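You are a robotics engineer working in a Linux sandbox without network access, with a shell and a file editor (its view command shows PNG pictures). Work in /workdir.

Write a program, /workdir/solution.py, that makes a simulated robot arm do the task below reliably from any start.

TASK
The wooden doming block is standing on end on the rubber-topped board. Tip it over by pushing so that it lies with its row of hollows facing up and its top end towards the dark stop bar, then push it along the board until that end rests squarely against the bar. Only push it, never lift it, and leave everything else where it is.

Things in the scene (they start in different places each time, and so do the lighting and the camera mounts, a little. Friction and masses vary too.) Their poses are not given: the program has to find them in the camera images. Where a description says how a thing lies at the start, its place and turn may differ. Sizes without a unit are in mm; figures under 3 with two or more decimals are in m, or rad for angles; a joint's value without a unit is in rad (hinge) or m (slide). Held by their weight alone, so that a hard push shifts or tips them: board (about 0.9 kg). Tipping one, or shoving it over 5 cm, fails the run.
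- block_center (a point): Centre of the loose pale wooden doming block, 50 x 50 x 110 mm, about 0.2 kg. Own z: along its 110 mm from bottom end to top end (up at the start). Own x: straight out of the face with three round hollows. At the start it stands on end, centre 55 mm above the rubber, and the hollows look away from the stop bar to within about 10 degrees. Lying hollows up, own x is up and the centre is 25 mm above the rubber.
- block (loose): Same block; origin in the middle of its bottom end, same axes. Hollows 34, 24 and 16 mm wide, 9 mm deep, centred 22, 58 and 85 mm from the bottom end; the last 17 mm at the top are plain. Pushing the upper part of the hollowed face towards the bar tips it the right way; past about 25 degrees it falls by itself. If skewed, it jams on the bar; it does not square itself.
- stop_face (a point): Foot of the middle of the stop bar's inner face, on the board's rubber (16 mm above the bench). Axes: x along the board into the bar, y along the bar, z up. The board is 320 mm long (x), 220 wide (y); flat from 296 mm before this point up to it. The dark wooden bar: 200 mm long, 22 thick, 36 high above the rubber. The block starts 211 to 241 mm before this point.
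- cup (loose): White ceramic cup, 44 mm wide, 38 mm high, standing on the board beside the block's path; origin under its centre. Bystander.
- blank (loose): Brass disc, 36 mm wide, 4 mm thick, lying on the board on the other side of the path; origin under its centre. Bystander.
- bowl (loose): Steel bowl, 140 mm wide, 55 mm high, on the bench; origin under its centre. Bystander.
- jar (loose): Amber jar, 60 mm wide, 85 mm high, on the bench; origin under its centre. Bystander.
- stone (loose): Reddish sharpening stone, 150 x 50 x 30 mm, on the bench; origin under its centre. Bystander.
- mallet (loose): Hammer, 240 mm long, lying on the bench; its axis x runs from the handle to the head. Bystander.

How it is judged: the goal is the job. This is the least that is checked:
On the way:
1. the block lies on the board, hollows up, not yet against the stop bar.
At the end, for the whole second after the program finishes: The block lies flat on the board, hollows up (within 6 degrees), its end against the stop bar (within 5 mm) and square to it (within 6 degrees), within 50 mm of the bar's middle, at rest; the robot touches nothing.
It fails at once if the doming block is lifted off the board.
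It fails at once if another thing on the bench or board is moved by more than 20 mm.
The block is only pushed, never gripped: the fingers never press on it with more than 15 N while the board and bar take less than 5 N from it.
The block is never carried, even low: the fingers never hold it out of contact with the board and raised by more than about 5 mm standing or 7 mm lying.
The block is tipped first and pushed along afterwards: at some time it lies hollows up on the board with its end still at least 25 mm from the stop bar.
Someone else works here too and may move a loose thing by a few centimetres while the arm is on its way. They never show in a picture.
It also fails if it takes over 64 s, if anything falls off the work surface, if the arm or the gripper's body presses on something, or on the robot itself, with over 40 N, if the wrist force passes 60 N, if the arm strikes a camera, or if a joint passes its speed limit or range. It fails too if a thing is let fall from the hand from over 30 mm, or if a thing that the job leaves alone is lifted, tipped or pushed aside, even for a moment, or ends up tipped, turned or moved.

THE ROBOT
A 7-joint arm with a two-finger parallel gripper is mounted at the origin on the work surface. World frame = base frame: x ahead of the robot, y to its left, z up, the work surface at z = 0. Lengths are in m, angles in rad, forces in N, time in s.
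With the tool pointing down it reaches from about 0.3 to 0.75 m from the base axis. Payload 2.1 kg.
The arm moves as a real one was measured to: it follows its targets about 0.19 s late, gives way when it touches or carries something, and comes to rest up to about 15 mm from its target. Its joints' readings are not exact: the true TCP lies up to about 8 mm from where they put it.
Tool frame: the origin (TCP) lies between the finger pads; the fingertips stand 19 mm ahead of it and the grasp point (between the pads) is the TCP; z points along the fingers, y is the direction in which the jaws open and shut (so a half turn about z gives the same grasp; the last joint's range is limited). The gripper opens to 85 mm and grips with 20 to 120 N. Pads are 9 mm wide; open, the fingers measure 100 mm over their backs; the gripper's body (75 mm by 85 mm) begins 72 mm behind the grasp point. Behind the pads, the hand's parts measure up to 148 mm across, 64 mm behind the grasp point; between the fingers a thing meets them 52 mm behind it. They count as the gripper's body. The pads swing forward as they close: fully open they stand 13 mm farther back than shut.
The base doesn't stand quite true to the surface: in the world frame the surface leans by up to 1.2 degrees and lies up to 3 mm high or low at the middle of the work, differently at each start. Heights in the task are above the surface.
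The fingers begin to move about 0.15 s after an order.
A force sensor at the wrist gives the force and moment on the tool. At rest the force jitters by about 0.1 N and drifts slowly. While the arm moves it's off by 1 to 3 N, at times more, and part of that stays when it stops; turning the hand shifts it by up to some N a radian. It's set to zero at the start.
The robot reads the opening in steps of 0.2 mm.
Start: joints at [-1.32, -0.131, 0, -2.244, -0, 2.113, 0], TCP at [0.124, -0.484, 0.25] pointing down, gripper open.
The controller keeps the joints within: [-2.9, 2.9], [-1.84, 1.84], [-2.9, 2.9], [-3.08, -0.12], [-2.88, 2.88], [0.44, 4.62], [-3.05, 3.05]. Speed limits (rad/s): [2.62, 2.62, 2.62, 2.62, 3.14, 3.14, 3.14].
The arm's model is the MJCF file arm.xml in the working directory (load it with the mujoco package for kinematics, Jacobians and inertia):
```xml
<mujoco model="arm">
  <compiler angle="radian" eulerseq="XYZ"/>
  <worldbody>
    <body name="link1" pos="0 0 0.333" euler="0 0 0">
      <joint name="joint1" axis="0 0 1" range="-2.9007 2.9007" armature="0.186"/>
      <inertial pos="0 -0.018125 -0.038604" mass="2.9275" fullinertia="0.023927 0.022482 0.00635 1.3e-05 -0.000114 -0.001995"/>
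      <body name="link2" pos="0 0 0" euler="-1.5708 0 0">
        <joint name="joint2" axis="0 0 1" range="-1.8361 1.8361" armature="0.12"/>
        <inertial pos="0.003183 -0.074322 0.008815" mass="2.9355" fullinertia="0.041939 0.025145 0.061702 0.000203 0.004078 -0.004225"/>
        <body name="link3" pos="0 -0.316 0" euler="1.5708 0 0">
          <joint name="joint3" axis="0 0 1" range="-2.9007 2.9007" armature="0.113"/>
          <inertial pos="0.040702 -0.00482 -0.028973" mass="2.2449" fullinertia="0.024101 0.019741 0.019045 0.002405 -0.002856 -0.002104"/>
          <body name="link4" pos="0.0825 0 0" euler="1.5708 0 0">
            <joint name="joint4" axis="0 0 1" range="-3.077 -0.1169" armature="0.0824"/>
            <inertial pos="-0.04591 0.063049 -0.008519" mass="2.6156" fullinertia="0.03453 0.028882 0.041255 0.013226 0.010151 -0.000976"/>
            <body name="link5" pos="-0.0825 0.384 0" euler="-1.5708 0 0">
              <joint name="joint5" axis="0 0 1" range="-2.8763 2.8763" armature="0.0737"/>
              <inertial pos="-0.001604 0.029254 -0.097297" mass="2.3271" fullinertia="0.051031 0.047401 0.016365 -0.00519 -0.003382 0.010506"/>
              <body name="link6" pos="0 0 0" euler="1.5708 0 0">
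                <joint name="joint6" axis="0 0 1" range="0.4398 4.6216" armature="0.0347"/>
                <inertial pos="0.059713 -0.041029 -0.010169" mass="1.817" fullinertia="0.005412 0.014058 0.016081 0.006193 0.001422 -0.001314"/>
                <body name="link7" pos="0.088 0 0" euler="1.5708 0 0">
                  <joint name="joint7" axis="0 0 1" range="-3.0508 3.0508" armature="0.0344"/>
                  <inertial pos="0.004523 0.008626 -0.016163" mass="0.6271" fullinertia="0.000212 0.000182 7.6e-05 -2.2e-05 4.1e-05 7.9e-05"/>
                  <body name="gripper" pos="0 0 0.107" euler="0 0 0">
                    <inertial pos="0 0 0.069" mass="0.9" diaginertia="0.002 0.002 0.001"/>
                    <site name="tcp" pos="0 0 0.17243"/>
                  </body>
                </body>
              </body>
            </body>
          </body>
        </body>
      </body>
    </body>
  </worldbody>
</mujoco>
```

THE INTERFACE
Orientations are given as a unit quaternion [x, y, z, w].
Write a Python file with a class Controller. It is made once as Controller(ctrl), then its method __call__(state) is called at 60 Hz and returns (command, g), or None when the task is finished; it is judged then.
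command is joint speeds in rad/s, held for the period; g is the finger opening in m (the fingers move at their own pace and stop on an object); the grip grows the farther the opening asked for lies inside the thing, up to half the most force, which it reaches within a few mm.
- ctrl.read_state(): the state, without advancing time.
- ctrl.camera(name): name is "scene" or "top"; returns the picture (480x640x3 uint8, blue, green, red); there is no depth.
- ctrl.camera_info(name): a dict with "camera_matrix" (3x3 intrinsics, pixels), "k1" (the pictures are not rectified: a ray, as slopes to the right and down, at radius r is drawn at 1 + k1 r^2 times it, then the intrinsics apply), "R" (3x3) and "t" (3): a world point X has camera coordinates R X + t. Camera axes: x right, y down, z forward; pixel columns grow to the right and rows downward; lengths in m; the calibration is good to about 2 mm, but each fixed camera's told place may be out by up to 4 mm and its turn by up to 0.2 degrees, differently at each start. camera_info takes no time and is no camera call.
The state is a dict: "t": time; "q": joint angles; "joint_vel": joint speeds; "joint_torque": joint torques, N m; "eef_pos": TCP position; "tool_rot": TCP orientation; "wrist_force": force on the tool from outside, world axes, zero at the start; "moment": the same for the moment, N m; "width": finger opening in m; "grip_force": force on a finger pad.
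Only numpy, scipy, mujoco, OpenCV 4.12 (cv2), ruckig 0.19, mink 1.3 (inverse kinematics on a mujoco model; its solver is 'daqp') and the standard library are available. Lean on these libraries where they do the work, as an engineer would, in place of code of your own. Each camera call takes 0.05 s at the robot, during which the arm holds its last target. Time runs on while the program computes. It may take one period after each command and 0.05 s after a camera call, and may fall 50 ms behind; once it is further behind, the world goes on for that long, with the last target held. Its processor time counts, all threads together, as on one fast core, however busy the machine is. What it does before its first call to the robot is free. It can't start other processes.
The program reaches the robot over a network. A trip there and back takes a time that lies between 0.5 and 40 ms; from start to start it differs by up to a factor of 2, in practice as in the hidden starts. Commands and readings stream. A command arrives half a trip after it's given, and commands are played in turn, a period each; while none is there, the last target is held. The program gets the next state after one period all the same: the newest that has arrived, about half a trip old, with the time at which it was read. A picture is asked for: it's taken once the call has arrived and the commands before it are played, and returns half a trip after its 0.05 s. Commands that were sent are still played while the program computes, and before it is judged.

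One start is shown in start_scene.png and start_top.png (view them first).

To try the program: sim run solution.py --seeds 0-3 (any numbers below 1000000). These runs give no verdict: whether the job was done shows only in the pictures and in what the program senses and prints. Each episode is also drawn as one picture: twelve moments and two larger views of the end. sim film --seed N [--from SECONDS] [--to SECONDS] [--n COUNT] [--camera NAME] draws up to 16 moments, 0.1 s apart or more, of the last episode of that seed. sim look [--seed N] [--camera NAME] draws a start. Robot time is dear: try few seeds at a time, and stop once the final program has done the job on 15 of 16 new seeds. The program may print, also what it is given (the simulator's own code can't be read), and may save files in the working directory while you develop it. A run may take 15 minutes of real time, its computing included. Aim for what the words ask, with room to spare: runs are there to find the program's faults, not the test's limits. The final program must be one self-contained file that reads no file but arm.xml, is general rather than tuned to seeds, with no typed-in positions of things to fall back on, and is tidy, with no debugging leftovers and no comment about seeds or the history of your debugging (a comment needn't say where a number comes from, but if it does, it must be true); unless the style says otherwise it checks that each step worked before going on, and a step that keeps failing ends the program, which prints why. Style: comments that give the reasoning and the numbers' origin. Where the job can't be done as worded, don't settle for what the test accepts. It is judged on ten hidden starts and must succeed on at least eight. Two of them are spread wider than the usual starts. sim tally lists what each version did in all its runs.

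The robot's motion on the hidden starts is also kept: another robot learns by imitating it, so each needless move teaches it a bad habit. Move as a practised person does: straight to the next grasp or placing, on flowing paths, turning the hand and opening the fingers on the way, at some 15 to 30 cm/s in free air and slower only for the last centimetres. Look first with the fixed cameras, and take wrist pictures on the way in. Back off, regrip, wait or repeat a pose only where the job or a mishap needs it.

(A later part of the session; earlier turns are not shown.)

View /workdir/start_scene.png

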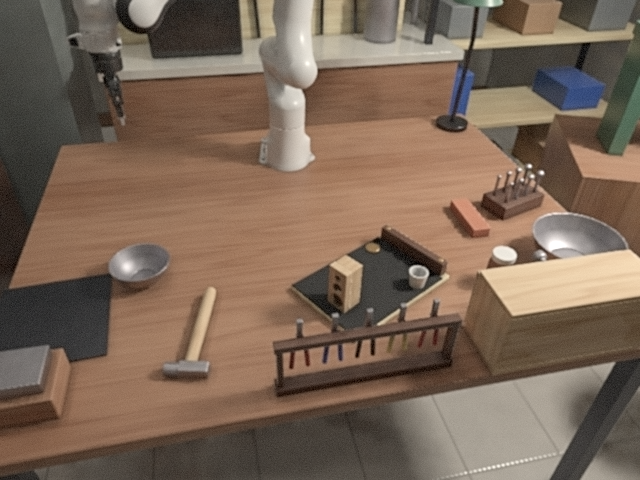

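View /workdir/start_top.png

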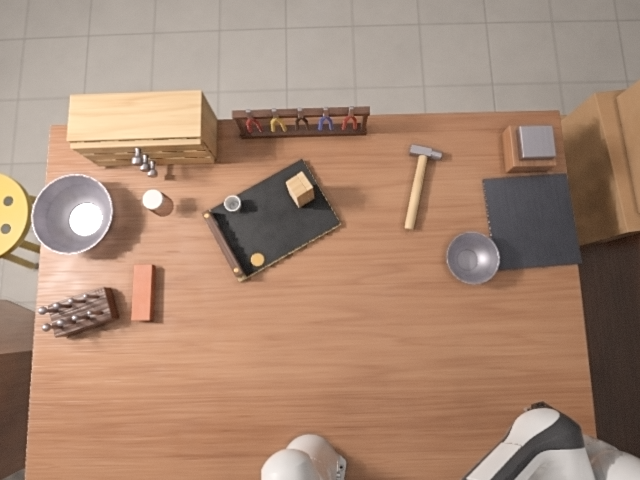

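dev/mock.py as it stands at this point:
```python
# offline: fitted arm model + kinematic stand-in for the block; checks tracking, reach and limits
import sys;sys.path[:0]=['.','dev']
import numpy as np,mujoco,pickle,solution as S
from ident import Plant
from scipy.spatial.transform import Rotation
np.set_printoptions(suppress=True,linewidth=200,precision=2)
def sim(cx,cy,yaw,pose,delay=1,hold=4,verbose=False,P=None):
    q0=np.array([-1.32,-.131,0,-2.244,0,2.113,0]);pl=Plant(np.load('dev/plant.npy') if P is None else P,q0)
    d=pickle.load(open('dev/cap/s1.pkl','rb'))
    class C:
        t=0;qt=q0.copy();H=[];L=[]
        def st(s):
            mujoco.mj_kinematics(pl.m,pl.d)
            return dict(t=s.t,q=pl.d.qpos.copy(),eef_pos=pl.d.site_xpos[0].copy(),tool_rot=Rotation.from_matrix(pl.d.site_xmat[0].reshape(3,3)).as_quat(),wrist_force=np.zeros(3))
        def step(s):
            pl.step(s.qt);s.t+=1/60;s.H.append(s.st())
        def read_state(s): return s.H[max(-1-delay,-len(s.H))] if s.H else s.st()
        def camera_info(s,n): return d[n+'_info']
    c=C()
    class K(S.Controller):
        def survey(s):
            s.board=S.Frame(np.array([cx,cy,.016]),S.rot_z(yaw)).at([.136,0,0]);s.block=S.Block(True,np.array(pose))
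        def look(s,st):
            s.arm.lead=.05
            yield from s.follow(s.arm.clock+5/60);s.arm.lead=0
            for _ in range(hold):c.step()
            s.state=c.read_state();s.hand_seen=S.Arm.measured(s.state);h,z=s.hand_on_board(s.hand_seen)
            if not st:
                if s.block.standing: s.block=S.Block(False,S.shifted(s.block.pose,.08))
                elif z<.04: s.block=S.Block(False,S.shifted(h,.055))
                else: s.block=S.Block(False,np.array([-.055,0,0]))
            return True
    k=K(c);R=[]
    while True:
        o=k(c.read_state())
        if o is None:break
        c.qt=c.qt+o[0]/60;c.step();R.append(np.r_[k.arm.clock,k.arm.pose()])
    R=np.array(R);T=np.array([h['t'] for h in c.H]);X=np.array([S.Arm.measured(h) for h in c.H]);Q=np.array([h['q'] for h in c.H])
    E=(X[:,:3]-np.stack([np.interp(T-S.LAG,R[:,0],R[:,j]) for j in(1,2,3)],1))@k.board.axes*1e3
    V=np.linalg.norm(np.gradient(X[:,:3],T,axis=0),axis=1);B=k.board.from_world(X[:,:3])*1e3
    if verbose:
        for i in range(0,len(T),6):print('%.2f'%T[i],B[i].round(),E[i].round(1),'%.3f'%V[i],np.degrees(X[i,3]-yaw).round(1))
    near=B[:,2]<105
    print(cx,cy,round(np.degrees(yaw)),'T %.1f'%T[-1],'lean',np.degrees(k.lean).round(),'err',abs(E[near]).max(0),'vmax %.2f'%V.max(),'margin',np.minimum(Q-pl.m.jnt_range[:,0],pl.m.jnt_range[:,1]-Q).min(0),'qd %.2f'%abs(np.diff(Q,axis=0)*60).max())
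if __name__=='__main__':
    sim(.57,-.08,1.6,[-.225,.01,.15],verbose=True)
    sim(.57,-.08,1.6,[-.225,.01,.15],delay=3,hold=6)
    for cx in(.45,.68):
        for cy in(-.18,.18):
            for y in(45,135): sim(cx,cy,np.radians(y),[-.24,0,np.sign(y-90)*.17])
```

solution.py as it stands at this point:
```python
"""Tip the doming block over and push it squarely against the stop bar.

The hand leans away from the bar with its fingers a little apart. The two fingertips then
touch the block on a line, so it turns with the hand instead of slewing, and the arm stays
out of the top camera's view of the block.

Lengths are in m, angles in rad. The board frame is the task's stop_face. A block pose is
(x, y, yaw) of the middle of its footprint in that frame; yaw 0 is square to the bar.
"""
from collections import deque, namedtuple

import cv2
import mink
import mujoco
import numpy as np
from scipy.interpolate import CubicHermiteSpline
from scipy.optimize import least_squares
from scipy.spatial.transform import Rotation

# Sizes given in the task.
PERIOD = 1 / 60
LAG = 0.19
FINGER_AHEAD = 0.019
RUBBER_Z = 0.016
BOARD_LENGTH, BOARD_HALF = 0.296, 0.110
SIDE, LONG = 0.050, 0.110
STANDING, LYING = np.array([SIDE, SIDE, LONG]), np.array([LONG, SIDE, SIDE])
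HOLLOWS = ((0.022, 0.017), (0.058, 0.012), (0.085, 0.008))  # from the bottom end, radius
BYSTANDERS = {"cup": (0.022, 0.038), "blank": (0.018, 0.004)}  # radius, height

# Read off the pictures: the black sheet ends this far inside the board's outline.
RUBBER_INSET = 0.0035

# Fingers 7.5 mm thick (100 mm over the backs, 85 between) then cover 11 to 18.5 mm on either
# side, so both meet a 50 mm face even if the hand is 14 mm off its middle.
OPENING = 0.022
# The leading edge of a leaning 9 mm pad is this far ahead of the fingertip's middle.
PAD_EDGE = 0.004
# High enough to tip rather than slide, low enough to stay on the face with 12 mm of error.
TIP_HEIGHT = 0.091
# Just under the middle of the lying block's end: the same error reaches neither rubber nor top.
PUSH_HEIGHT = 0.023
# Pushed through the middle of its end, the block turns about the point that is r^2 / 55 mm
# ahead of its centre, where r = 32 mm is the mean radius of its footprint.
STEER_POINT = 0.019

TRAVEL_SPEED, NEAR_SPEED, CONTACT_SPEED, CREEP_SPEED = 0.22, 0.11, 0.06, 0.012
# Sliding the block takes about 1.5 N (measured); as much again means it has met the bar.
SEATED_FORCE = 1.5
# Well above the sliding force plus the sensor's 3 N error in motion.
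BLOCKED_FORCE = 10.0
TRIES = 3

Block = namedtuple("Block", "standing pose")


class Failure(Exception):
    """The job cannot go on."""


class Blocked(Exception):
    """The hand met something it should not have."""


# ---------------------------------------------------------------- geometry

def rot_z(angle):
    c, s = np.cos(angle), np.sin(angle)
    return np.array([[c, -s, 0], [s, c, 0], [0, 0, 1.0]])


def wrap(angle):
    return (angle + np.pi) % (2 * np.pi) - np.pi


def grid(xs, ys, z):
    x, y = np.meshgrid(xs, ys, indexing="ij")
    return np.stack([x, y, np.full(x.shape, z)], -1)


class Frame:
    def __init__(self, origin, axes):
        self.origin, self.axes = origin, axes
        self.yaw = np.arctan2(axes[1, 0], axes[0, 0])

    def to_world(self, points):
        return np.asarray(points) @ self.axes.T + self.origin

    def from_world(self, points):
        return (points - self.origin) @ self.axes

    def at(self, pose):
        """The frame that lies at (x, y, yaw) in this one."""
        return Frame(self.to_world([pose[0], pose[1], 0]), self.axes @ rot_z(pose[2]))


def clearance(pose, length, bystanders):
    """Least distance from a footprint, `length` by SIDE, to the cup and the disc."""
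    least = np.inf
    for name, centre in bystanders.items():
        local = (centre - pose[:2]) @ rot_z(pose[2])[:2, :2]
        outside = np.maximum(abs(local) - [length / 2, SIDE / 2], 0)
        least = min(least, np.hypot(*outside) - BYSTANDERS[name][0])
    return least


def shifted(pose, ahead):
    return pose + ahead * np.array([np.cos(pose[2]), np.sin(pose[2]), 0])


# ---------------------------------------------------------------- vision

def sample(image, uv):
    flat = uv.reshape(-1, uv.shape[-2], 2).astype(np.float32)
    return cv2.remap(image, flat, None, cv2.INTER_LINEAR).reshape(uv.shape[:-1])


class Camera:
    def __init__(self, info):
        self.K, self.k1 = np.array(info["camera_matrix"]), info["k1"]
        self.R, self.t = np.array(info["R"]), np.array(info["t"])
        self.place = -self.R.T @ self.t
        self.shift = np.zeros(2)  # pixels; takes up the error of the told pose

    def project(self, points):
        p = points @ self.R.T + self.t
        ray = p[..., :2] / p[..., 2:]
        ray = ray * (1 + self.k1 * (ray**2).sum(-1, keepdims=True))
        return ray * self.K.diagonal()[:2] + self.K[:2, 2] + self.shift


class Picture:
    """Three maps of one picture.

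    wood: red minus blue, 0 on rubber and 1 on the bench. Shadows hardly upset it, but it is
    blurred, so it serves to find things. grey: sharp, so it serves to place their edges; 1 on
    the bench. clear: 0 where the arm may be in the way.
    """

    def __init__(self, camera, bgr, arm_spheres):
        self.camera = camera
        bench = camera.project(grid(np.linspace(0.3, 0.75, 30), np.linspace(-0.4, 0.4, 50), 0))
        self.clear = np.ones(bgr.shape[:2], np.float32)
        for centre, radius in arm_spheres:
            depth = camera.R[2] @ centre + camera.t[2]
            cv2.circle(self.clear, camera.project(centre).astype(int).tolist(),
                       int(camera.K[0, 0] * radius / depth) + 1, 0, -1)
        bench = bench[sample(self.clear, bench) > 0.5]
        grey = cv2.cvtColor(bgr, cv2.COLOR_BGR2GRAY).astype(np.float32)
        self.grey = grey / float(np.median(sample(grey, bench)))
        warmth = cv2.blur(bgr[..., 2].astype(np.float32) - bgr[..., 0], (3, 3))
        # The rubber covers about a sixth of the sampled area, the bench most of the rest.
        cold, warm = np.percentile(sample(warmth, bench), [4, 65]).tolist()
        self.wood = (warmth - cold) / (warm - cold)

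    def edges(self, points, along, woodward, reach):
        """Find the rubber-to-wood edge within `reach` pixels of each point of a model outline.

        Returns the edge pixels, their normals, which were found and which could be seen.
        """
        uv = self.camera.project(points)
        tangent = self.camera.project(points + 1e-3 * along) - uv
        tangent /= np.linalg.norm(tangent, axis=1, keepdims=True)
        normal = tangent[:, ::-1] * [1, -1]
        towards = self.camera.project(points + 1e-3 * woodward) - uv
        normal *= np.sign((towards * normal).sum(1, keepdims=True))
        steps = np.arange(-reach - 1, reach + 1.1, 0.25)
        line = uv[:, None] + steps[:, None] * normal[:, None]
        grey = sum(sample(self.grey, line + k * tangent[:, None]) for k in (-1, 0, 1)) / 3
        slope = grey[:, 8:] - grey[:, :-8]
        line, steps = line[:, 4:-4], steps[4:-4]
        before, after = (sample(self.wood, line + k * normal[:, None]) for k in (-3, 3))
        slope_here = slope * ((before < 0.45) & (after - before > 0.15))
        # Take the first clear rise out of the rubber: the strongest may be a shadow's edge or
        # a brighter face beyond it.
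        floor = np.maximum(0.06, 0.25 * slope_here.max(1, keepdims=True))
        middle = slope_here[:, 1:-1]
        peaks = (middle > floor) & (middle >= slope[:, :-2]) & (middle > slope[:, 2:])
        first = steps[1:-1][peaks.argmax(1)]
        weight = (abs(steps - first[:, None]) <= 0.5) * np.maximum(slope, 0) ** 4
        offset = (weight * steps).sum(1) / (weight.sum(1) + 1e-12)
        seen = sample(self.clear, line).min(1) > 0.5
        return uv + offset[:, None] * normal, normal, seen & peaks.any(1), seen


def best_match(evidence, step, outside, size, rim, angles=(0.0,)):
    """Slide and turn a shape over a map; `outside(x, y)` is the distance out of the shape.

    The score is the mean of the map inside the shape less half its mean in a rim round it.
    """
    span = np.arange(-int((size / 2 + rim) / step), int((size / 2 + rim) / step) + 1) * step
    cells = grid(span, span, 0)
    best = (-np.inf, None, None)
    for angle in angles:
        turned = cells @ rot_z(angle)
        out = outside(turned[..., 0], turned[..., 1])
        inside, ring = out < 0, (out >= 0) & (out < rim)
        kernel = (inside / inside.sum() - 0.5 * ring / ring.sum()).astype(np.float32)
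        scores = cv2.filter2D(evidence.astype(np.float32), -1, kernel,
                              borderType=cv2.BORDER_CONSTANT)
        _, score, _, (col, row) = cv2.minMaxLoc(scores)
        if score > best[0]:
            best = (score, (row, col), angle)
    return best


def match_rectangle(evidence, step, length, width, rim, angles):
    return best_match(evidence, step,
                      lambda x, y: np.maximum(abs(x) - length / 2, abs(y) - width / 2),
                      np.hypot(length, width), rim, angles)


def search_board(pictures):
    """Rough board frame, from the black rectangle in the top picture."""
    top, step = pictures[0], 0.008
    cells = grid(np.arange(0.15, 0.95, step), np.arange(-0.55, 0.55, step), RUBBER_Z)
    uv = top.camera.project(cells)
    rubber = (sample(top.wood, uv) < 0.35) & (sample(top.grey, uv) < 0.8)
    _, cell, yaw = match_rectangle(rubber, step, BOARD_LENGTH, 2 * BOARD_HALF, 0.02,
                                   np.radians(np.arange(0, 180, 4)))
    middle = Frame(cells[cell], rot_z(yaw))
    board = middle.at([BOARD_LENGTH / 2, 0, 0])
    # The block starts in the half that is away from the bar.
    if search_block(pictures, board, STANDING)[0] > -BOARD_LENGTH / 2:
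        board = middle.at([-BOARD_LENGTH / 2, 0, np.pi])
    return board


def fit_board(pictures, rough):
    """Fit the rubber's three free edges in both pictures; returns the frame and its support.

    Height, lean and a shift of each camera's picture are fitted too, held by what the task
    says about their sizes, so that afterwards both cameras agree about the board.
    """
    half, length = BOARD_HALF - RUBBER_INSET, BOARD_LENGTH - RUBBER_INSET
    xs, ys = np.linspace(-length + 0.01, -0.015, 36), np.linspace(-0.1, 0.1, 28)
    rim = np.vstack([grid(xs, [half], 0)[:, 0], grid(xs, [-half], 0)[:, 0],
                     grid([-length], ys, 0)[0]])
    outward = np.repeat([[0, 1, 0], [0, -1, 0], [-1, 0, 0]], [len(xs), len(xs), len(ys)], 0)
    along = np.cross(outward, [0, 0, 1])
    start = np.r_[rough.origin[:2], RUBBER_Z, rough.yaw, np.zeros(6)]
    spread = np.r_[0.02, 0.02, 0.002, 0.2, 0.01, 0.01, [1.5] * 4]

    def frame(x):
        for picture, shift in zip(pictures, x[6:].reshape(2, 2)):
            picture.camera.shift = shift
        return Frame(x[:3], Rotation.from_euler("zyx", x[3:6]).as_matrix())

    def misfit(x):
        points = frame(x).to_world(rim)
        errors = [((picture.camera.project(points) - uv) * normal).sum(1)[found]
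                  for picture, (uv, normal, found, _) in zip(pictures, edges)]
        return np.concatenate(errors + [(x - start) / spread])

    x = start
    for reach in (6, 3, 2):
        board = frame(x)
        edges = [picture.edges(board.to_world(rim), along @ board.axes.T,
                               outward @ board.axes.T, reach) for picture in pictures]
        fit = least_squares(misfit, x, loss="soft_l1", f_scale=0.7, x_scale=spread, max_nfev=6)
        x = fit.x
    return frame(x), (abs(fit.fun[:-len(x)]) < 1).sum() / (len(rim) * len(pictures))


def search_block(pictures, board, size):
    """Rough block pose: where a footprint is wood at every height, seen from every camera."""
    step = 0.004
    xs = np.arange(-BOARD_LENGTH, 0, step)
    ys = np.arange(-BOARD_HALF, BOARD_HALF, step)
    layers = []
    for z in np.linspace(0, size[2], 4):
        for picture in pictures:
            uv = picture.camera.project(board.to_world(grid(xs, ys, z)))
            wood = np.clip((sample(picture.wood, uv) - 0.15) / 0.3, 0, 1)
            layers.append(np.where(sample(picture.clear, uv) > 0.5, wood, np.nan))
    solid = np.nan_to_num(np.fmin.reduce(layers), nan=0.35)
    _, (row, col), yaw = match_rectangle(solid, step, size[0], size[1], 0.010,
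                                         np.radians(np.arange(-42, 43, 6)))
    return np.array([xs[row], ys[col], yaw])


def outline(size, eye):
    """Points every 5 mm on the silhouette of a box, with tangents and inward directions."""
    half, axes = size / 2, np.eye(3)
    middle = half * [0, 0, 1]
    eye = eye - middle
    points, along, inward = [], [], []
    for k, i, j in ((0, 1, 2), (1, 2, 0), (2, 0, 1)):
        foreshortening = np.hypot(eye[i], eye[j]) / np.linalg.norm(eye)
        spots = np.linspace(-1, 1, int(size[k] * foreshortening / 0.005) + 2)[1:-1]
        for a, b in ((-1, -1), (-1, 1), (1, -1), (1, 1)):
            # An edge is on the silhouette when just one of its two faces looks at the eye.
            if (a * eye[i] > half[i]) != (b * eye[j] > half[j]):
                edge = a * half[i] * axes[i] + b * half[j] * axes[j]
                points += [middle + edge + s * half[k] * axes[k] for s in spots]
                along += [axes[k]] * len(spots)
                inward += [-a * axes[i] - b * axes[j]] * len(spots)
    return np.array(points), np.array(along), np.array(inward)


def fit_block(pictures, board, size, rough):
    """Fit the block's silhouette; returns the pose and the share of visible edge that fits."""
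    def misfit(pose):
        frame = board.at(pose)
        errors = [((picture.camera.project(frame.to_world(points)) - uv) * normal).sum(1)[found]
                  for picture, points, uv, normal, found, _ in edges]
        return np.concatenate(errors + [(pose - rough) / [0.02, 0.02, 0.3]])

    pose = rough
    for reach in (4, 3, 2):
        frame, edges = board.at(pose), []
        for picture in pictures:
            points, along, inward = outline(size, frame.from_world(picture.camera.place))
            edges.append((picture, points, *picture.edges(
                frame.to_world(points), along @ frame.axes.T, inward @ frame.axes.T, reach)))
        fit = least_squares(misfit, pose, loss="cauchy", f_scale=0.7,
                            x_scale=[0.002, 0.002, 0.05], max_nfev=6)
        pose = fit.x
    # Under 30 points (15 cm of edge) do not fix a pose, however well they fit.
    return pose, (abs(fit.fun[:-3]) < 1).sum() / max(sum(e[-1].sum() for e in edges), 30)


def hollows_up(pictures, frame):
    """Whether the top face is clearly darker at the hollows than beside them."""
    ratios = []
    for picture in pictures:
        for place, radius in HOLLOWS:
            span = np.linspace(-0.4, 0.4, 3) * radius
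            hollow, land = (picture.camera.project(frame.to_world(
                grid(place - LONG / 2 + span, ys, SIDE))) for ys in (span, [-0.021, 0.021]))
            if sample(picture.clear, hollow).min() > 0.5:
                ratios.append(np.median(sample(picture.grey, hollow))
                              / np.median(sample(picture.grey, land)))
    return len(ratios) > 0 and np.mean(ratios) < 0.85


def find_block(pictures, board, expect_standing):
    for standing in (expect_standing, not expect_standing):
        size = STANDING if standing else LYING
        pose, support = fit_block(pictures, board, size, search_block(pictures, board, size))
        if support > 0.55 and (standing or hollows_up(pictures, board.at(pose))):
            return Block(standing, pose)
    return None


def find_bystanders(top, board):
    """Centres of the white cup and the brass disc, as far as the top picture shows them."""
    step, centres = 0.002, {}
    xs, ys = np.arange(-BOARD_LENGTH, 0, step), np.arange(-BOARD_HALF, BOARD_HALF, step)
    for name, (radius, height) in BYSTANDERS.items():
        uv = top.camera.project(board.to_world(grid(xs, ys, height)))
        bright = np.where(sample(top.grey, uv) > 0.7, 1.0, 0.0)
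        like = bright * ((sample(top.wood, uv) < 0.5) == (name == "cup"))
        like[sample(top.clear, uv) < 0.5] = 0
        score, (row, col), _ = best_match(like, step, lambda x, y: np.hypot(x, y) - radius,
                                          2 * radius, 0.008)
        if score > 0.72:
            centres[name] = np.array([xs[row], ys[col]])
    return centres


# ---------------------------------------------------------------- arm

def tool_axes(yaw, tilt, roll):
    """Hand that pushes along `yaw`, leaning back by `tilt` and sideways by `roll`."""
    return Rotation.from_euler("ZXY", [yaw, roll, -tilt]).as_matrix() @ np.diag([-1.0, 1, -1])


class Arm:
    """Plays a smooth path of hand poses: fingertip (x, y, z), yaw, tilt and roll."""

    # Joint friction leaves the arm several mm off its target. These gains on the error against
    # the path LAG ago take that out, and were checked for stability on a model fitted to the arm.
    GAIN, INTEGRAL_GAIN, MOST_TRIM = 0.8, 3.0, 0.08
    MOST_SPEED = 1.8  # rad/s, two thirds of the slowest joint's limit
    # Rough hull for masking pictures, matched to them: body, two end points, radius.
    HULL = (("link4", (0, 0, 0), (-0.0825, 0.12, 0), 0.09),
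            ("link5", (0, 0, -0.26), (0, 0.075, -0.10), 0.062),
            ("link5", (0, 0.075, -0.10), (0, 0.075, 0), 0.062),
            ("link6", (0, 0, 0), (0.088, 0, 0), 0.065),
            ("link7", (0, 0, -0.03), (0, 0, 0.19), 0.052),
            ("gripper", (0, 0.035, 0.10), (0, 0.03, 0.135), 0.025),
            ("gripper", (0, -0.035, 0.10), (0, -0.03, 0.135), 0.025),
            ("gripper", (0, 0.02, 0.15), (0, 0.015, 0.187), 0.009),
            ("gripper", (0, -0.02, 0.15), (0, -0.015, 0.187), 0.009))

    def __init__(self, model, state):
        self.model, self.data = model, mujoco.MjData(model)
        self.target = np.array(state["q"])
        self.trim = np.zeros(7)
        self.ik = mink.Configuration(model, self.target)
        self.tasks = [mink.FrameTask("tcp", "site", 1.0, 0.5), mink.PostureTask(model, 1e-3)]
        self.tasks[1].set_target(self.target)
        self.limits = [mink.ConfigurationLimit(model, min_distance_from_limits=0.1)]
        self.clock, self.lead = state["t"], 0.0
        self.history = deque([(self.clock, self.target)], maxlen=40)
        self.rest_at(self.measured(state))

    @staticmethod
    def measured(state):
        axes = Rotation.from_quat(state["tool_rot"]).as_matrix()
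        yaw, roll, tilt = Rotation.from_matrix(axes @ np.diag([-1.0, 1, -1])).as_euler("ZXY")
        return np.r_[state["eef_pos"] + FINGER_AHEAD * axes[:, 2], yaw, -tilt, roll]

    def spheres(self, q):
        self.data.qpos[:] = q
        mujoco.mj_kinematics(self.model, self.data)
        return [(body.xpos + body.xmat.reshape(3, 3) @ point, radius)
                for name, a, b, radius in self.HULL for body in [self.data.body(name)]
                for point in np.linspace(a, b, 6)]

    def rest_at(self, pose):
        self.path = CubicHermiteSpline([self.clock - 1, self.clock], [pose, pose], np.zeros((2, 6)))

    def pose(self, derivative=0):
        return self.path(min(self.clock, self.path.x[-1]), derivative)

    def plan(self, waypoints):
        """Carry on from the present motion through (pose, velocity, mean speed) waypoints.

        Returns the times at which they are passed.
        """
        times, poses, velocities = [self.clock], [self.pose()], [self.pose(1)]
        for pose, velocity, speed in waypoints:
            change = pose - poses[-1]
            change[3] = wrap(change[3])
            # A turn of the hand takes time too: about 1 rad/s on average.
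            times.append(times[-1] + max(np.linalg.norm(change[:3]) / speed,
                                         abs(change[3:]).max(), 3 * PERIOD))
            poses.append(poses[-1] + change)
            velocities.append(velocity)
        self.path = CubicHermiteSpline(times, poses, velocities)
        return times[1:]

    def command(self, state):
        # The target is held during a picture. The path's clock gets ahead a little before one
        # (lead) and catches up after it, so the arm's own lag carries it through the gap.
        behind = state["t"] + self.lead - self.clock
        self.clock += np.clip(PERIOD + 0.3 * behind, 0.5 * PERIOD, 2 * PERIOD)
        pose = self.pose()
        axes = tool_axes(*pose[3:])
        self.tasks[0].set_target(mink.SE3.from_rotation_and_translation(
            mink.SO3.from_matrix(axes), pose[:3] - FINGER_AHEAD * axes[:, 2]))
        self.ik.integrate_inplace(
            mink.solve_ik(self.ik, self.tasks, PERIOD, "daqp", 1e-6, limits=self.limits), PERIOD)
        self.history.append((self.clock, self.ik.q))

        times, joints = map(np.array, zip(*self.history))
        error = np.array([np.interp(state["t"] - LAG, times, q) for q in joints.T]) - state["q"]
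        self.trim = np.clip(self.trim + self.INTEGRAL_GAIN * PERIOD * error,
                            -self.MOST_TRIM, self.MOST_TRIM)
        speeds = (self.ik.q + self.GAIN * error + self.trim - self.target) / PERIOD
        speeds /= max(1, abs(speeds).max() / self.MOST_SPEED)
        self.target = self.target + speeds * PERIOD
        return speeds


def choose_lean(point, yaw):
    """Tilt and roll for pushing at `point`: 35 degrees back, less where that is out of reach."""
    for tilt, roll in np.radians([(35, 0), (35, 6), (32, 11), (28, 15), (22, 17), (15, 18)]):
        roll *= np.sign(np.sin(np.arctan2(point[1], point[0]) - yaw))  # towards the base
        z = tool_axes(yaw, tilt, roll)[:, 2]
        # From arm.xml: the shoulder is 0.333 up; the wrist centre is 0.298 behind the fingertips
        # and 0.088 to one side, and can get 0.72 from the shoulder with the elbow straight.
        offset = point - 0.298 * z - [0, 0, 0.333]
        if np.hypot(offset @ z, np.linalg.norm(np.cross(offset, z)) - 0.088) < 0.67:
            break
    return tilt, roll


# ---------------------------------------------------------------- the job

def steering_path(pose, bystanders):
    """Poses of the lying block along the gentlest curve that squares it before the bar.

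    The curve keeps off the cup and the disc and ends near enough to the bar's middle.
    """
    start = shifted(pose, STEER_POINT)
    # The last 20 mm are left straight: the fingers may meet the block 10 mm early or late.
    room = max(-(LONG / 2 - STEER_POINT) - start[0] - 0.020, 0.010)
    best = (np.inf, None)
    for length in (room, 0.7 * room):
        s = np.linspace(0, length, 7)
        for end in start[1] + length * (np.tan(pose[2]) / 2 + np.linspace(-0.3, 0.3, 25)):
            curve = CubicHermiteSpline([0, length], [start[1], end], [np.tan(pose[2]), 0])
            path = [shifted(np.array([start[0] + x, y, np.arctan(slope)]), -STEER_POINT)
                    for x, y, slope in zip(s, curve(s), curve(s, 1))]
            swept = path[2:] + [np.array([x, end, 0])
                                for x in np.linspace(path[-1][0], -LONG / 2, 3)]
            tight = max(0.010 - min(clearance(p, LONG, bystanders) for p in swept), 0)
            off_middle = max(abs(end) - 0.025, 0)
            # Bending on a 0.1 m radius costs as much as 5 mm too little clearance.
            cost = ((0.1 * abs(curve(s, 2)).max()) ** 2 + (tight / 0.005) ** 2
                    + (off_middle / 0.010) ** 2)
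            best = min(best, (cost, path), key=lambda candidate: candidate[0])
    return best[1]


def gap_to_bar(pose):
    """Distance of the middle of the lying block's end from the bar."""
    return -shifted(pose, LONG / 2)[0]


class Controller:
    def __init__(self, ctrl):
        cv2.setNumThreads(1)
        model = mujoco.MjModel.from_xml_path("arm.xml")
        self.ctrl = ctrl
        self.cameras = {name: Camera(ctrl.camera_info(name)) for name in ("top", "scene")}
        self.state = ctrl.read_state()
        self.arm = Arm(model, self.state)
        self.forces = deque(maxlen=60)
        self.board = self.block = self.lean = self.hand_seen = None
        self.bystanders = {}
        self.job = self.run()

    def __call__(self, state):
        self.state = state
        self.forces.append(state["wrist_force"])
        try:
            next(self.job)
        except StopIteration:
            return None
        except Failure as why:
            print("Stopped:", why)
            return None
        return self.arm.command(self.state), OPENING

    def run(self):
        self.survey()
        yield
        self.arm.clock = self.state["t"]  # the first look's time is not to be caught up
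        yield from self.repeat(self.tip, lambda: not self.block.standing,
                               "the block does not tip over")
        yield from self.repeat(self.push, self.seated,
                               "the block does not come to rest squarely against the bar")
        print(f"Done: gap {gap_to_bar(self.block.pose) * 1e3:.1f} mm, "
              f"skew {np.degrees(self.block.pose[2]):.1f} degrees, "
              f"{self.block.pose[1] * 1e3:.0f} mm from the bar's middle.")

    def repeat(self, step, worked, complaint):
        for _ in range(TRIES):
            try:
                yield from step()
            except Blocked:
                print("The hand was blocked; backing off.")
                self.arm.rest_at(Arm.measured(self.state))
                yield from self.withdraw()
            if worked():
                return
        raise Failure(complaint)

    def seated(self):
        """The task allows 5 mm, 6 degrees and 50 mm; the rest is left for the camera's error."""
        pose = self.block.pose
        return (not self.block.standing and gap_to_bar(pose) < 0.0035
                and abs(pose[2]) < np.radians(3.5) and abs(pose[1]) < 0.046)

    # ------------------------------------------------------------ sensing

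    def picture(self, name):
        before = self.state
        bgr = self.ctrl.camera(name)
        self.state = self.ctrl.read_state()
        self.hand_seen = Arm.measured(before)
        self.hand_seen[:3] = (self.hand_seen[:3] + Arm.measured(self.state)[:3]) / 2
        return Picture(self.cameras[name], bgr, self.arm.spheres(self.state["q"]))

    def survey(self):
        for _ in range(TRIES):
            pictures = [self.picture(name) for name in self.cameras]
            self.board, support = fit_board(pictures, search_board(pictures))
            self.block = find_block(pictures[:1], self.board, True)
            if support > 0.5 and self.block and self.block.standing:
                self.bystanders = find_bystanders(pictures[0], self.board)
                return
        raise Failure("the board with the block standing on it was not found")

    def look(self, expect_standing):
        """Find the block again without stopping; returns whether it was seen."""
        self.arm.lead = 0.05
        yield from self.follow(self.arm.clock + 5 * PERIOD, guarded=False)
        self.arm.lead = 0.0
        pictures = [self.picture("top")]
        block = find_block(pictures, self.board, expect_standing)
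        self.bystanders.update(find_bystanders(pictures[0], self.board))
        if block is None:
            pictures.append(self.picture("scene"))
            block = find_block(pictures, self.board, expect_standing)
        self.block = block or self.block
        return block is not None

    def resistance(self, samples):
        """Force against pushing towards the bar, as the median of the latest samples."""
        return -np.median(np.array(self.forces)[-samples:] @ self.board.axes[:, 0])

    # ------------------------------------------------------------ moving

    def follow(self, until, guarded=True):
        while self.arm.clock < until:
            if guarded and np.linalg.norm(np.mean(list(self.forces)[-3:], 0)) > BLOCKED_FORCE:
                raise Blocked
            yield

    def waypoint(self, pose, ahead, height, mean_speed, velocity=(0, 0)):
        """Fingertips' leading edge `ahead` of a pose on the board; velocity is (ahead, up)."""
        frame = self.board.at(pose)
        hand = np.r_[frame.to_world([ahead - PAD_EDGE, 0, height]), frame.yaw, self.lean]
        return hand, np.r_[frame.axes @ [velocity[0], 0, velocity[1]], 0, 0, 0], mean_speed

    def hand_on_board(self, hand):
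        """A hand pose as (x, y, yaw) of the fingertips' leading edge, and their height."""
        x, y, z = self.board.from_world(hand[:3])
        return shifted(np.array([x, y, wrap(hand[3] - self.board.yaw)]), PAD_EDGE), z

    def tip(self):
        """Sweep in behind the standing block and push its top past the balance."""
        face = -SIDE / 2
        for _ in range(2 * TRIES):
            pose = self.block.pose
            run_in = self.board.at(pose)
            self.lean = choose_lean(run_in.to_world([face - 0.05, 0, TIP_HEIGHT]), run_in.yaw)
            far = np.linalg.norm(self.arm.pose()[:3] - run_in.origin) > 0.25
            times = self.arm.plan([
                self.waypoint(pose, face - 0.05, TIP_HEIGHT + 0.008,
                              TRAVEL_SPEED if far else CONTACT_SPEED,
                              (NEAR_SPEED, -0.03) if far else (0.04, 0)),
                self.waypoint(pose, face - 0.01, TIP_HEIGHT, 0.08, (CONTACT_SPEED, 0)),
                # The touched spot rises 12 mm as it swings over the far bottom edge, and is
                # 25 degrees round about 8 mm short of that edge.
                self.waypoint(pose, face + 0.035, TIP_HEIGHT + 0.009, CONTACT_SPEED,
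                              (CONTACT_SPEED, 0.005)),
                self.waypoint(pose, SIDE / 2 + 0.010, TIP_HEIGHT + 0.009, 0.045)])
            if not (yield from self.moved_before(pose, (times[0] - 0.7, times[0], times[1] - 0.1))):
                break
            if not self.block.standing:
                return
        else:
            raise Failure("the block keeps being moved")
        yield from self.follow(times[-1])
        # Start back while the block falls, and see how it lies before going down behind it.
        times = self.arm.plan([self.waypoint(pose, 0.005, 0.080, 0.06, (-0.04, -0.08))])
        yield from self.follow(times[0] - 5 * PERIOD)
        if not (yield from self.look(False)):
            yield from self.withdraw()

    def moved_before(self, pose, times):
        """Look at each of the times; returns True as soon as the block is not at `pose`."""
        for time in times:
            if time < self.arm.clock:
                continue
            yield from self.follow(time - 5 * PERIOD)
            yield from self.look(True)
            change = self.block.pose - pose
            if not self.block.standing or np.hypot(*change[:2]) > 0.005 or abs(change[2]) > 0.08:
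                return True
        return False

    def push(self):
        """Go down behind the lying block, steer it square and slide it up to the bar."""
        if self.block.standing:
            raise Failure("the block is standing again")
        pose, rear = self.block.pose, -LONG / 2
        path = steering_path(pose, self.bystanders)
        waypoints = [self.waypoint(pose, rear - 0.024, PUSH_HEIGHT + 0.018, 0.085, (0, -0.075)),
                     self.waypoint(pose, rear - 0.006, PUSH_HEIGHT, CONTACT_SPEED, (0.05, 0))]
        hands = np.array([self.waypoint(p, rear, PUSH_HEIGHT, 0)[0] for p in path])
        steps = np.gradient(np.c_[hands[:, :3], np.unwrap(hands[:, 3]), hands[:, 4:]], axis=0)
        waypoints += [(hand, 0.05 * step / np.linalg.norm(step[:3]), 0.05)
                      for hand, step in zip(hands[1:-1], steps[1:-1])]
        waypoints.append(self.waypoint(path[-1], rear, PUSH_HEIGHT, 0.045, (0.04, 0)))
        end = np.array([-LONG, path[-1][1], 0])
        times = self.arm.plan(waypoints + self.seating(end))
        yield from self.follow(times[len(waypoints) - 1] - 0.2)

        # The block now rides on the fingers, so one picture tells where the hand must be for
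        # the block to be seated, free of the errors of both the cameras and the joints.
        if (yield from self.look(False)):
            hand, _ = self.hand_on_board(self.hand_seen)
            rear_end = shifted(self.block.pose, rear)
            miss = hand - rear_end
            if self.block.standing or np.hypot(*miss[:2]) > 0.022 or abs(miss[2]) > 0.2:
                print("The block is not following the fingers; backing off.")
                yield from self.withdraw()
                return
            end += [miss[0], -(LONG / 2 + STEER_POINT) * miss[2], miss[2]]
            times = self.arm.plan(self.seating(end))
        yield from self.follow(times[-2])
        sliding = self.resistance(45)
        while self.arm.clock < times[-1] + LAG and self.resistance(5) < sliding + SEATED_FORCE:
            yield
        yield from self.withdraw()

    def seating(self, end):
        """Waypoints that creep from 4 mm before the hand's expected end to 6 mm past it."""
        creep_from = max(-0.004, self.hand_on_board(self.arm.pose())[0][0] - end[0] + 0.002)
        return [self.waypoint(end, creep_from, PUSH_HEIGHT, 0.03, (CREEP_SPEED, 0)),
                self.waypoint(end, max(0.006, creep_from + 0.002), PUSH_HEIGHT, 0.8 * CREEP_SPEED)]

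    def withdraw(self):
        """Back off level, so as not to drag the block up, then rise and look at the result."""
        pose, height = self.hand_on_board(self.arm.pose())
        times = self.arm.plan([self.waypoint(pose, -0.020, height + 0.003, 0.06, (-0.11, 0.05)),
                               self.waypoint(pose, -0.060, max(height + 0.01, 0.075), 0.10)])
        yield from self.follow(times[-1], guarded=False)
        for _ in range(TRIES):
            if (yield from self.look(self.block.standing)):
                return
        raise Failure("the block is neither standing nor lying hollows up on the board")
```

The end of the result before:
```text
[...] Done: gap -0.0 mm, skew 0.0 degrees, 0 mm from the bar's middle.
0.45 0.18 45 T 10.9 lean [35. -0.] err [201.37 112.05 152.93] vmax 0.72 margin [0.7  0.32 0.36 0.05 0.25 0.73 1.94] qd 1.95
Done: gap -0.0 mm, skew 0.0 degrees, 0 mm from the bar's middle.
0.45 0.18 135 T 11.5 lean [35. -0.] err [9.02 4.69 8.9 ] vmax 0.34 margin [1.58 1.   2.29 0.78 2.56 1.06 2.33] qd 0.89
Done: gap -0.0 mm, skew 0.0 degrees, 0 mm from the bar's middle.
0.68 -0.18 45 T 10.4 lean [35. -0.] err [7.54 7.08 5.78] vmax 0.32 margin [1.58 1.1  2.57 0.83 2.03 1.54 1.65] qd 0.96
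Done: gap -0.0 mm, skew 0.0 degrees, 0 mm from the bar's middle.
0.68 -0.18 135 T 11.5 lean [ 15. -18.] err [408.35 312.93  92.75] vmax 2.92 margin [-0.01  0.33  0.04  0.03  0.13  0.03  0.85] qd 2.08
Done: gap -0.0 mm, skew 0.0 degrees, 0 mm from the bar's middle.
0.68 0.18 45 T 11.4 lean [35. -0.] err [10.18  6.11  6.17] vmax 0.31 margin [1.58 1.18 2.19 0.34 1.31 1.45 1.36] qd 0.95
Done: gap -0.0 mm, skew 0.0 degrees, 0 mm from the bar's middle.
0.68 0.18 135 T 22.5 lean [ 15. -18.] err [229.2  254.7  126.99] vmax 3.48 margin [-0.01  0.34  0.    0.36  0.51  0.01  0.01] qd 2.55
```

```bash
cd /workdir; python - <<'E'
s=open('solution.py').read()
a=s.index("def choose_lean");b=s.index("# ---------------------------------------------------------------- the job")
s=s[:a]+'''def choose_lean(stations):
    """Tilt and roll that keep the elbow comfortably bent at all (point, yaw) stations.

    35 degrees of tilt keeps the gripper's body above an 85 mm jar behind the board and the
    forearm off the block in the top picture; it is given up only as far as the reach demands.
    """
    def cost(lean):
        strain = 0.0
        for point, yaw in stations:
            # From arm.xml: the shoulder is 0.333 up, and the wrist centre 0.298 behind the
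            # fingertips and 0.088 to one side. The elbow keeps the two 0.20 to 0.72 apart.
            z = tool_axes(yaw, *lean)[:, 2]
            offset = point - 0.298 * z - [0, 0, 0.333]
            span = np.hypot(offset @ z, np.linalg.norm(np.cross(offset, z)) - 0.088)
            strain = max(strain, span - 0.67, 0.29 - span)
        return (np.radians(35) - lean[0]) ** 2 + 2 * lean[1] ** 2 + 30 * strain

    return min((np.radians([tilt, roll]) for tilt in range(5, 36, 5)
                for roll in range(-15, 16, 5)), key=cost)


'''+s[b:]
s=s.replace('''        face = -SIDE / 2
        for _ in range(2 * TRIES):
            pose = self.block.pose
            run_in = self.board.at(pose)
            self.lean = choose_lean(run_in.to_world([face - 0.05, 0, TIP_HEIGHT]), run_in.yaw)
            far = np.linalg.norm(self.arm.pose()[:3] - run_in.origin) > 0.25
''','''        face = -SIDE / 2
        for _ in range(2 * TRIES):
            pose = self.block.pose
            far = np.linalg.norm(self.arm.pose()[:3] - self.board.at(pose).origin) > 0.25
''')
s=s.replace('''        self.survey()
        yield
        self.arm.clock = self.state["t"]  # the first look's time is not to be caught up
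''','''        self.survey()
        start = self.board.at(self.block.pose)
        self.lean = choose_lean([(start.to_world([-0.08, 0, TIP_HEIGHT]), start.yaw),
                                 (start.to_world([0, 0, PUSH_HEIGHT]), start.yaw),
                                 (self.board.to_world([-LONG, 0, PUSH_HEIGHT]), self.board.yaw)])
        yield
        self.arm.clock = self.state["t"]  # the first look's time is not to be caught up
''')
s=s.replace('''        self.tasks = [mink.FrameTask("tcp", "site", 1.0, 0.5), mink.PostureTask(model, 1e-3)]
''','''        self.tasks = [mink.FrameTask("tcp", "site", 1.0, 0.2, lm_damping=1.0),
                      mink.PostureTask(model, 1e-3)]
''')
s=s.replace('''        self.limits = [mink.ConfigurationLimit(model, min_distance_from_limits=0.1)]
''','''        self.limits = [mink.ConfigurationLimit(model, min_distance_from_limits=0.1),
                       mink.VelocityLimit(model, {f"joint{i}": 2.0 for i in range(1, 8)})]
''')
s=s.replace('''"daqp", 1e-6, limits=self.limits), PERIOD)
''','''"daqp", 1e-5, limits=self.limits), PERIOD)
        if np.linalg.norm(self.tasks[0].compute_error(self.ik)[:3]) > 0.02:
            raise Failure("the path leaves the arm's reach")
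''')
s=s.replace('''            next(self.job)
        except StopIteration:
            return None
        except Failure as why:
            print("Stopped:", why)
            return None
        return self.arm.command(self.state), OPENING
''','''            next(self.job)
            return self.arm.command(self.state), OPENING
        except StopIteration:
            return None
        except Failure as why:
            print("Stopped:", why)
            return None
''')
s=s.replace("PUSH_HEIGHT = 0.023","PUSH_HEIGHT = 0.025").replace("# Just under the middle of the lying block's end: the same","# The middle of the lying block's end: the same")
open('solution.py','w').write(s)
s=open('dev/mock.py').read()
s=s[:s.index("if __name__")]+'''if __name__=='__main__':
    for cx,cy,y in[(.44,.18,45),(.44,.18,135),(.44,-.18,45),(.44,-.18,135),(.44,0,45),(.66,.18,135),(.66,0,130),(.64,-.14,125),(.66,.18,45),(.66,-.18,45),(.642,.025,121)]:
        sim(cx,cy,np.radians(y),[-.24,0,np.sign(y-90)*.17])
'''
open('dev/mock.py','w').write(s)
E
python dev/mock.py | grep -v Done
cat > dev/hooks.py <<'E'


import pickle as _pk, hashlib as _h, time as _time
_Base = Controller
class Controller(_Base):
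    def __init__(s, ctrl):
        s._log, s._looks, s._raw = [], [], []
        class W:
            def __getattr__(w, n): return getattr(ctrl, n)
            def camera(w, n):
                b = s.state; im = ctrl.camera(n); s._raw.append((n, im, b, ctrl.read_state())); return im
        super().__init__(W())
    def look(s, st):
        ok = yield from super().look(st)
        s._note(ok); return ok
    def survey(s):
        super().survey(); s._note(True)
    def _note(s, ok):
        h, z = s.hand_on_board(s.hand_seen); k = np.array([1e3, 1e3, 57.3])
        s._looks.append((len(s._raw), ok, s.block.standing, s.block.pose, s.hand_seen))
        print('%.2f' % s.state['t'], 'S' if s.block.standing else 'L', '' if ok else 'UNSEEN', (s.block.pose*k).round(1), 'hand', (h*k).round(1), round(z*1e3), {n: (c*1e3).round() .tolist() for n, c in s.bystanders.items()})
    def __call__(s, st):
        t = _time.process_time(); o = super().__call__(st)
        s._log.append((st, s.arm.clock, s.arm.pose(), s.arm.target, _time.process_time() - t))
        if o is None:
            h = _h.md5(s.cameras['top'].t.tobytes()).hexdigest()[:6]; print('id', h)
            _pk.dump(dict(log=s._log, looks=s._looks, raw=s._raw, board=s.board.__dict__, cams={n: c.__dict__ for n, c in s.cameras.items()}), open('/workdir/dev/runs/%s.pkl' % h, 'wb'))
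        return o
E
cat > dev/go.sh <<'E'
cd /workdir; mkdir -p dev/runs; cat solution.py dev/hooks.py $2 > dev/logged.py; sim run dev/logged.py --seeds $1 | tee dev/last.log
python - <<'P'
import re,os
for b in re.split(r'(?m)^(?=seed \d+:)',open('dev/last.log').read()):
    m=re.search(r'id (\w{6})',b)
    if m: os.rename(f'dev/runs/{m[1]}.pkl','dev/runs/s%s.pkl'%re.match(r'seed (\d+)',b)[1])
P
E
```

```text
0.44 0.18 45 T 10.9 lean [ 5. 15.] err [9.76 4.68 6.1 ] vmax 0.31 margin [1.58 0.98 1.91 0.14 2.02 1.46 0.65] qd 1.04
0.44 0.18 135 T 11.5 lean [35.  0.] err [9.21 5.76 8.8 ] vmax 0.34 margin [1.58 1.04 2.28 0.78 2.55 1.09 2.34] qd 0.84
0.44 -0.18 45 T 9.5 lean [35.  0.] err [10.05  6.05  6.99] vmax 0.30 margin [1.58 1.58 2.51 0.48 1.79 1.55 2.09] qd 1.24
0.44 -0.18 135 T 10.5 lean [15.  0.] err [9.78 3.59 9.94] vmax 0.36 margin [1.58 1.09 2.52 0.73 2.74 1.3  2.72] qd 0.94
0.44 0 45 T 10.1 lean [10. 15.] err [9.51 6.71 5.72] vmax 0.34 margin [1.58 1.42 2.26 0.31 2.3  1.62 1.08] qd 1.31
0.66 0.18 135 T 12.2 lean [  5. -15.] err [ 8.3   6.31 13.64] vmax 0.35 margin [1.58 0.81 2.45 0.75 2.72 1.5  2.15] qd 0.95
0.66 0 130 T 11.7 lean [  5. -15.] err [ 8.61  6.95 19.96] vmax 0.35 margin [1.58 0.73 2.48 0.62 2.74 1.38 2.41] qd 1.33
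0.64 -0.14 125 T 11.3 lean [  5. -15.] err [19.1  14.95 26.68] vmax 0.34 margin [1.58 0.57 2.51 0.34 2.7  1.24 2.57] qd 1.45
0.66 0.18 45 T 11.3 lean [35.  0.] err [10.05  6.18  6.49] vmax 0.31 margin [1.58 1.22 2.16 0.3  1.17 1.48 1.42] qd 1.02
0.66 -0.18 45 T 10.3 lean [35.  0.] err [7.63 6.94 5.74] vmax 0.33 margin [1.58 1.15 2.56 0.83 2.   1.54 1.69] qd 0.97
0.642 0.025 121 T 11.5 lean [ 10. -15.] err [8.68 6.45 9.54] vmax 0.34 margin [1.58 0.95 2.45 0.83 2.65 1.51 2.3 ] qd 0.85
```

```bash
cd /workdir; sed -i 's/span - 0.67, 0.29 - span/span - 0.675, 0.27 - span/; s/+ 30 \* strain/+ 1000 * strain**2/; s/for tilt in range(5, 36, 5)/for tilt in range(15, 36, 5)/; s/range(-15, 16, 5)/range(-20, 21, 5)/' solution.py; python dev/mock.py | grep -v Done; bash dev/go.sh 0-3
```

```text
0.44 0.18 45 T 10.9 lean [15. 20.] err [11.07  5.51  5.18] vmax 0.31 margin [1.58 1.06 2.09 0.11 1.88 1.43 0.96] qd 0.95
0.44 0.18 135 T 11.5 lean [35.  0.] err [9.21 5.76 8.8 ] vmax 0.34 margin [1.58 1.04 2.28 0.78 2.55 1.09 2.34] qd 0.84
0.44 -0.18 45 T 9.5 lean [35.  0.] err [10.05  6.05  6.99] vmax 0.30 margin [1.58 1.58 2.51 0.48 1.79 1.55 2.09] qd 1.24
0.44 -0.18 135 T 10.5 lean [20.  0.] err [ 8.78  3.76 15.62] vmax 0.36 margin [1.58 0.96 2.54 0.82 2.75 1.13 2.73] qd 1.08
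0.44 0 45 T 10.1 lean [20. 15.] err [10.09  5.67  6.67] vmax 0.34 margin [1.58 1.44 2.35 0.26 2.04 1.57 1.37] qd 1.18
0.66 0.18 135 T 12.2 lean [ 15. -20.] err [17.23 15.22 24.15] vmax 0.34 margin [1.58 0.54 2.37 0.32 2.61 1.21 2.43] qd 1.37
0.66 0 130 T 11.7 lean [ 15. -20.] err [24.7  13.79 23.  ] vmax 0.35 margin [1.58 0.55 2.41 0.31 2.58 1.16 2.62] qd 1.51
0.64 -0.14 125 T 11.3 lean [ 15. -20.] err [29.54 13.6  22.58] vmax 0.34 margin [1.58 0.55 2.47 0.31 2.57 1.13 2.75] qd 1.60
0.66 0.18 45 T 11.3 lean [35.  0.] err [10.05  6.18  6.49] vmax 0.31 margin [1.58 1.22 2.16 0.3  1.17 1.48 1.42] qd 1.02
0.66 -0.18 45 T 10.3 lean [35.  0.] err [7.63 6.94 5.74] vmax 0.33 margin [1.58 1.15 2.56 0.83 2.   1.54 1.69] qd 0.97
0.642 0.025 121 T 11.5 lean [ 15. -20.] err [ 7.84  6.57 11.83] vmax 0.34 margin [1.58 0.88 2.37 0.83 2.49 1.44 2.51] qd 0.91
seed 0: ran (10.67 s, 0.17 s of it while the program computed)
  peaks (forces smoothed over 0.04 s; joint_speed as a share of its limit): {'wrist_N': 4.1, 'joint_speed': 0.24}
  printed:
    0.12 S  [-217.3   13.7    4. ] hand [-732.5  170.    47.7] 205 {'cup': [-90.0, -76.0], 'blank': [-68.0, 76.0]}
    1.79 S  [-217.3   13.7    4. ] hand [-478.1   64.    20.6] 146 {'cup': [-90.0, -76.0], 'blank': [-68.0, 76.0]}
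    2.48 S  [-217.4   13.7    3.9] hand [-313.5   10.     5.3] 104 {'cup': [-90.0, -76.0], 'blank': [-68.0, 76.0]}
    2.90 S  [-217.4   13.7    4. ] hand [-270.6    9.     3.8] 95 {'cup': [-90.0, -76.0], 'blank': [-68.0, 76.0]}
    4.93 L  [-137.7   18.     3.7] hand [-203.1   14.4    2.8] 94 {'cup': [-90.0, -76.0], 'blank': [-68.0, 76.0]}
    7.12 L  [-86.7  16.4  -1.3] hand [-142.8   18.1    0.8] 24 {'cup': [-90.0, -76.0], 'blank': [-68.0, 76.0]}
    9.32 L  [-52.2  18.5   0.2] hand [-165.6   13.6    2.4] 78 {'cup': [-90.0, -76.0], 'blank': [-68.0, 76.0]}
    Done: gap -2.8 mm, skew 0.2 degrees, 18 mm from the bar's middle.
    id e3fbe3
seed 1: ran (8.58 s, 0.11 s of it while the program computed)
  peaks (forces smoothed over 0.04 s; joint_speed as a share of its limit): {'wrist_N': 2.5, 'joint_speed': 0.33}
  printed:
    0.13 S  [-232.8   -2.3   -1.5] hand [-307.2  708.6  -16.5] 205 {'cup': [-88.0, -82.0], 'blank': [-142.0, 82.0]}
    2.88 S  [-232.7   -2.4   -1.7] hand [-354.6  125.2   -4.6] 130 {'cup': [-88.0, -82.0], 'blank': [-140.0, 82.0]}
    3.58 S  [-232.9   -2.4   -1.2] hand [-320.8    4.9   -1.3] 95 {'cup': [-88.0, -82.0], 'blank': [-140.0, 82.0]}
    4.06 S  [-239.3   -2.1   -1.1] hand [-285.3   -4.3   -1.5] 84 {'cup': [-88.0, -82.0], 'blank': [-140.0, 82.0]}
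    4.24 S  [-239.2   -1.8   -0.9] hand [-268.7   -0.3   -1.3] 89 {'cup': [-88.0, -82.0], 'blank': [-140.0, 82.0]}
    4.73 S  [-232.6   -2.6   -0.5] hand [-309.5    4.9   -2.5] 102 {'cup': [-88.0, -82.0], 'blank': [-140.0, 82.0]}
    4.87 S  [-232.7   -2.6   -0.7] hand [-320.9    3.8   -2.3] 100 {'cup': [-88.0, -82.0], 'blank': [-140.0, 82.0]}
    5.33 S  [-239.3   -2.    -1.9] hand [-2.876e+02 -1.100e+01  2.000e-01] 92 {'cup': [-88.0, -82.0], 'blank': [-140.0, 82.0]}
    5.52 S  [-239.6   -1.9   -1.2] hand [-275.5   -3.2    0.3] 91 {'cup': [-88.0, -82.0], 'blank': [-140.0, 82.0]}
    5.97 S  [-2.326e+02 -2.600e+00 -1.000e-01] hand [-306.7    5.    -1.7] 104 {'cup': [-88.0, -82.0], 'blank': [-140.0, 82.0]}
    6.12 S  [-232.7   -2.6   -0.8] hand [-324.2    8.9   -3. ] 104 {'cup': [-88.0, -82.0], 'blank': [-140.0, 82.0]}
    6.60 S  [-239.4   -2.    -1.3] hand [-287.6  -12.3    0.4] 94 {'cup': [-88.0, -82.0], 'blank': [-140.0, 82.0]}
    6.79 S  [-239.6   -2.    -1.4] hand [-278.6   -1.9    0.3] 92 {'cup': [-88.0, -82.0], 'blank': [-140.0, 82.0]}
    7.28 S  [-232.6   -2.6   -0.5] hand [-311.7    5.7   -1.3] 106 {'cup': [-88.0, -82.0], 'blank': [-140.0, 82.0]}
    Stopped: the block keeps being moved
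    id 457f4e
seed 2: ran (10.82 s, 0.11 s of it while the program computed)
  peaks (forces smoothed over 0.04 s; joint_speed as a share of its limit): {'wrist_N': 4.77, 'joint_speed': 0.24}
  printed:
    0.12 S  [-223.     7.5   -8.1] hand [-738.   210.3   42.4] 221 {'cup': [-112.0, -80.0], 'blank': [-126.0, 82.0]}
    1.84 S  [-223.1    7.3   -6.8] hand [-478.9   88.2   10.3] 152 {'cup': [-112.0, -80.0], 'blank': [-126.0, 82.0]}
    2.56 S  [-223.2    7.3   -6.8] hand [-318.2   23.3   -6.8] 106 {'cup': [-112.0, -80.0], 'blank': [-126.0, 82.0]}
    2.96 S  [-223.2    7.3   -6.8] hand [-277.1   14.8   -8.3] 94 {'cup': [-112.0, -80.0], 'blank': [-126.0, 82.0]}
    5.01 L  [-145.5   -3.7   -7.8] hand [-208.9    0.5   -9. ] 92 {'cup': [-112.0, -80.0], 'blank': [-126.0, 82.0]}
    7.36 L  [-83.3 -14.9  -3.3] hand [-142.4  -10.2   -1.8] 25 {'cup': [-112.0, -80.0], 'blank': [-126.0, 82.0]}
    9.53 L  [-51.6 -14.5  -0.1] hand [-168.   -17.9    1.8] 77 {'cup': [-112.0, -80.0], 'blank': [-126.0, 82.0]}
    Done: gap -3.4 mm, skew -0.1 degrees, -15 mm from the bar's middle.
    id c1cbbd
seed 3: ran (11.29 s, 0.17 s of it while the program computed)
  peaks (forces smoothed over 0.04 s; joint_speed as a share of its limit): {'wrist_N': 2.7, 'joint_speed': 0.29}
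  printed:
    0.12 S  [-237.5   -1.1   -6.1] hand [-487.7  481.4    8.6] 217 {'cup': [-70.0, -80.0], 'blank': [-124.0, 82.0]}
    1.97 S  [-237.5   -0.9   -5.9] hand [-402.   158.3   -1.2] 144 {'cup': [-70.0, -80.0], 'blank': [-124.0, 82.0]}
    2.66 S  [-237.5   -0.9   -5.7] hand [-329.6   15.8   -5.6] 101 {'cup': [-70.0, -80.0], 'blank': [-124.0, 82.0]}
    3.08 S  [-237.5   -0.9   -5.6] hand [-295.9   -2.7   -6.1] 90 {'cup': [-70.0, -80.0], 'blank': [-124.0, 82.0]}
    5.11 L  [-158.2  -10.4   -7.1] hand [-219.9    0.5   -7.4] 96 {'cup': [-70.0, -80.0], 'blank': [-124.0, 82.0]}
    7.72 L  [-84.3 -17.6  -3.3] hand [-142.8  -16.2   -1.1] 25 {'cup': [-70.0, -80.0], 'blank': [-126.0, 82.0]}
    9.93 L  [-55.9 -19.6   0.6] hand [-169.5  -24.1    1.9] 73 {'cup': [-70.0, -80.0], 'blank': [-124.0, 82.0]}
    Done: gap 0.9 mm, skew 0.6 degrees, -20 mm from the bar's middle.
    id c8fc0b
seed 0 drawn, picture: /workdir/pics/film_31_0.png
seed 1 drawn, picture: /workdir/pics/film_31_1.png
seed 2 drawn, picture: /workdir/pics/film_31_2.png
seed 3 drawn, picture: /workdir/pics/film_31_3.png
4 run
```

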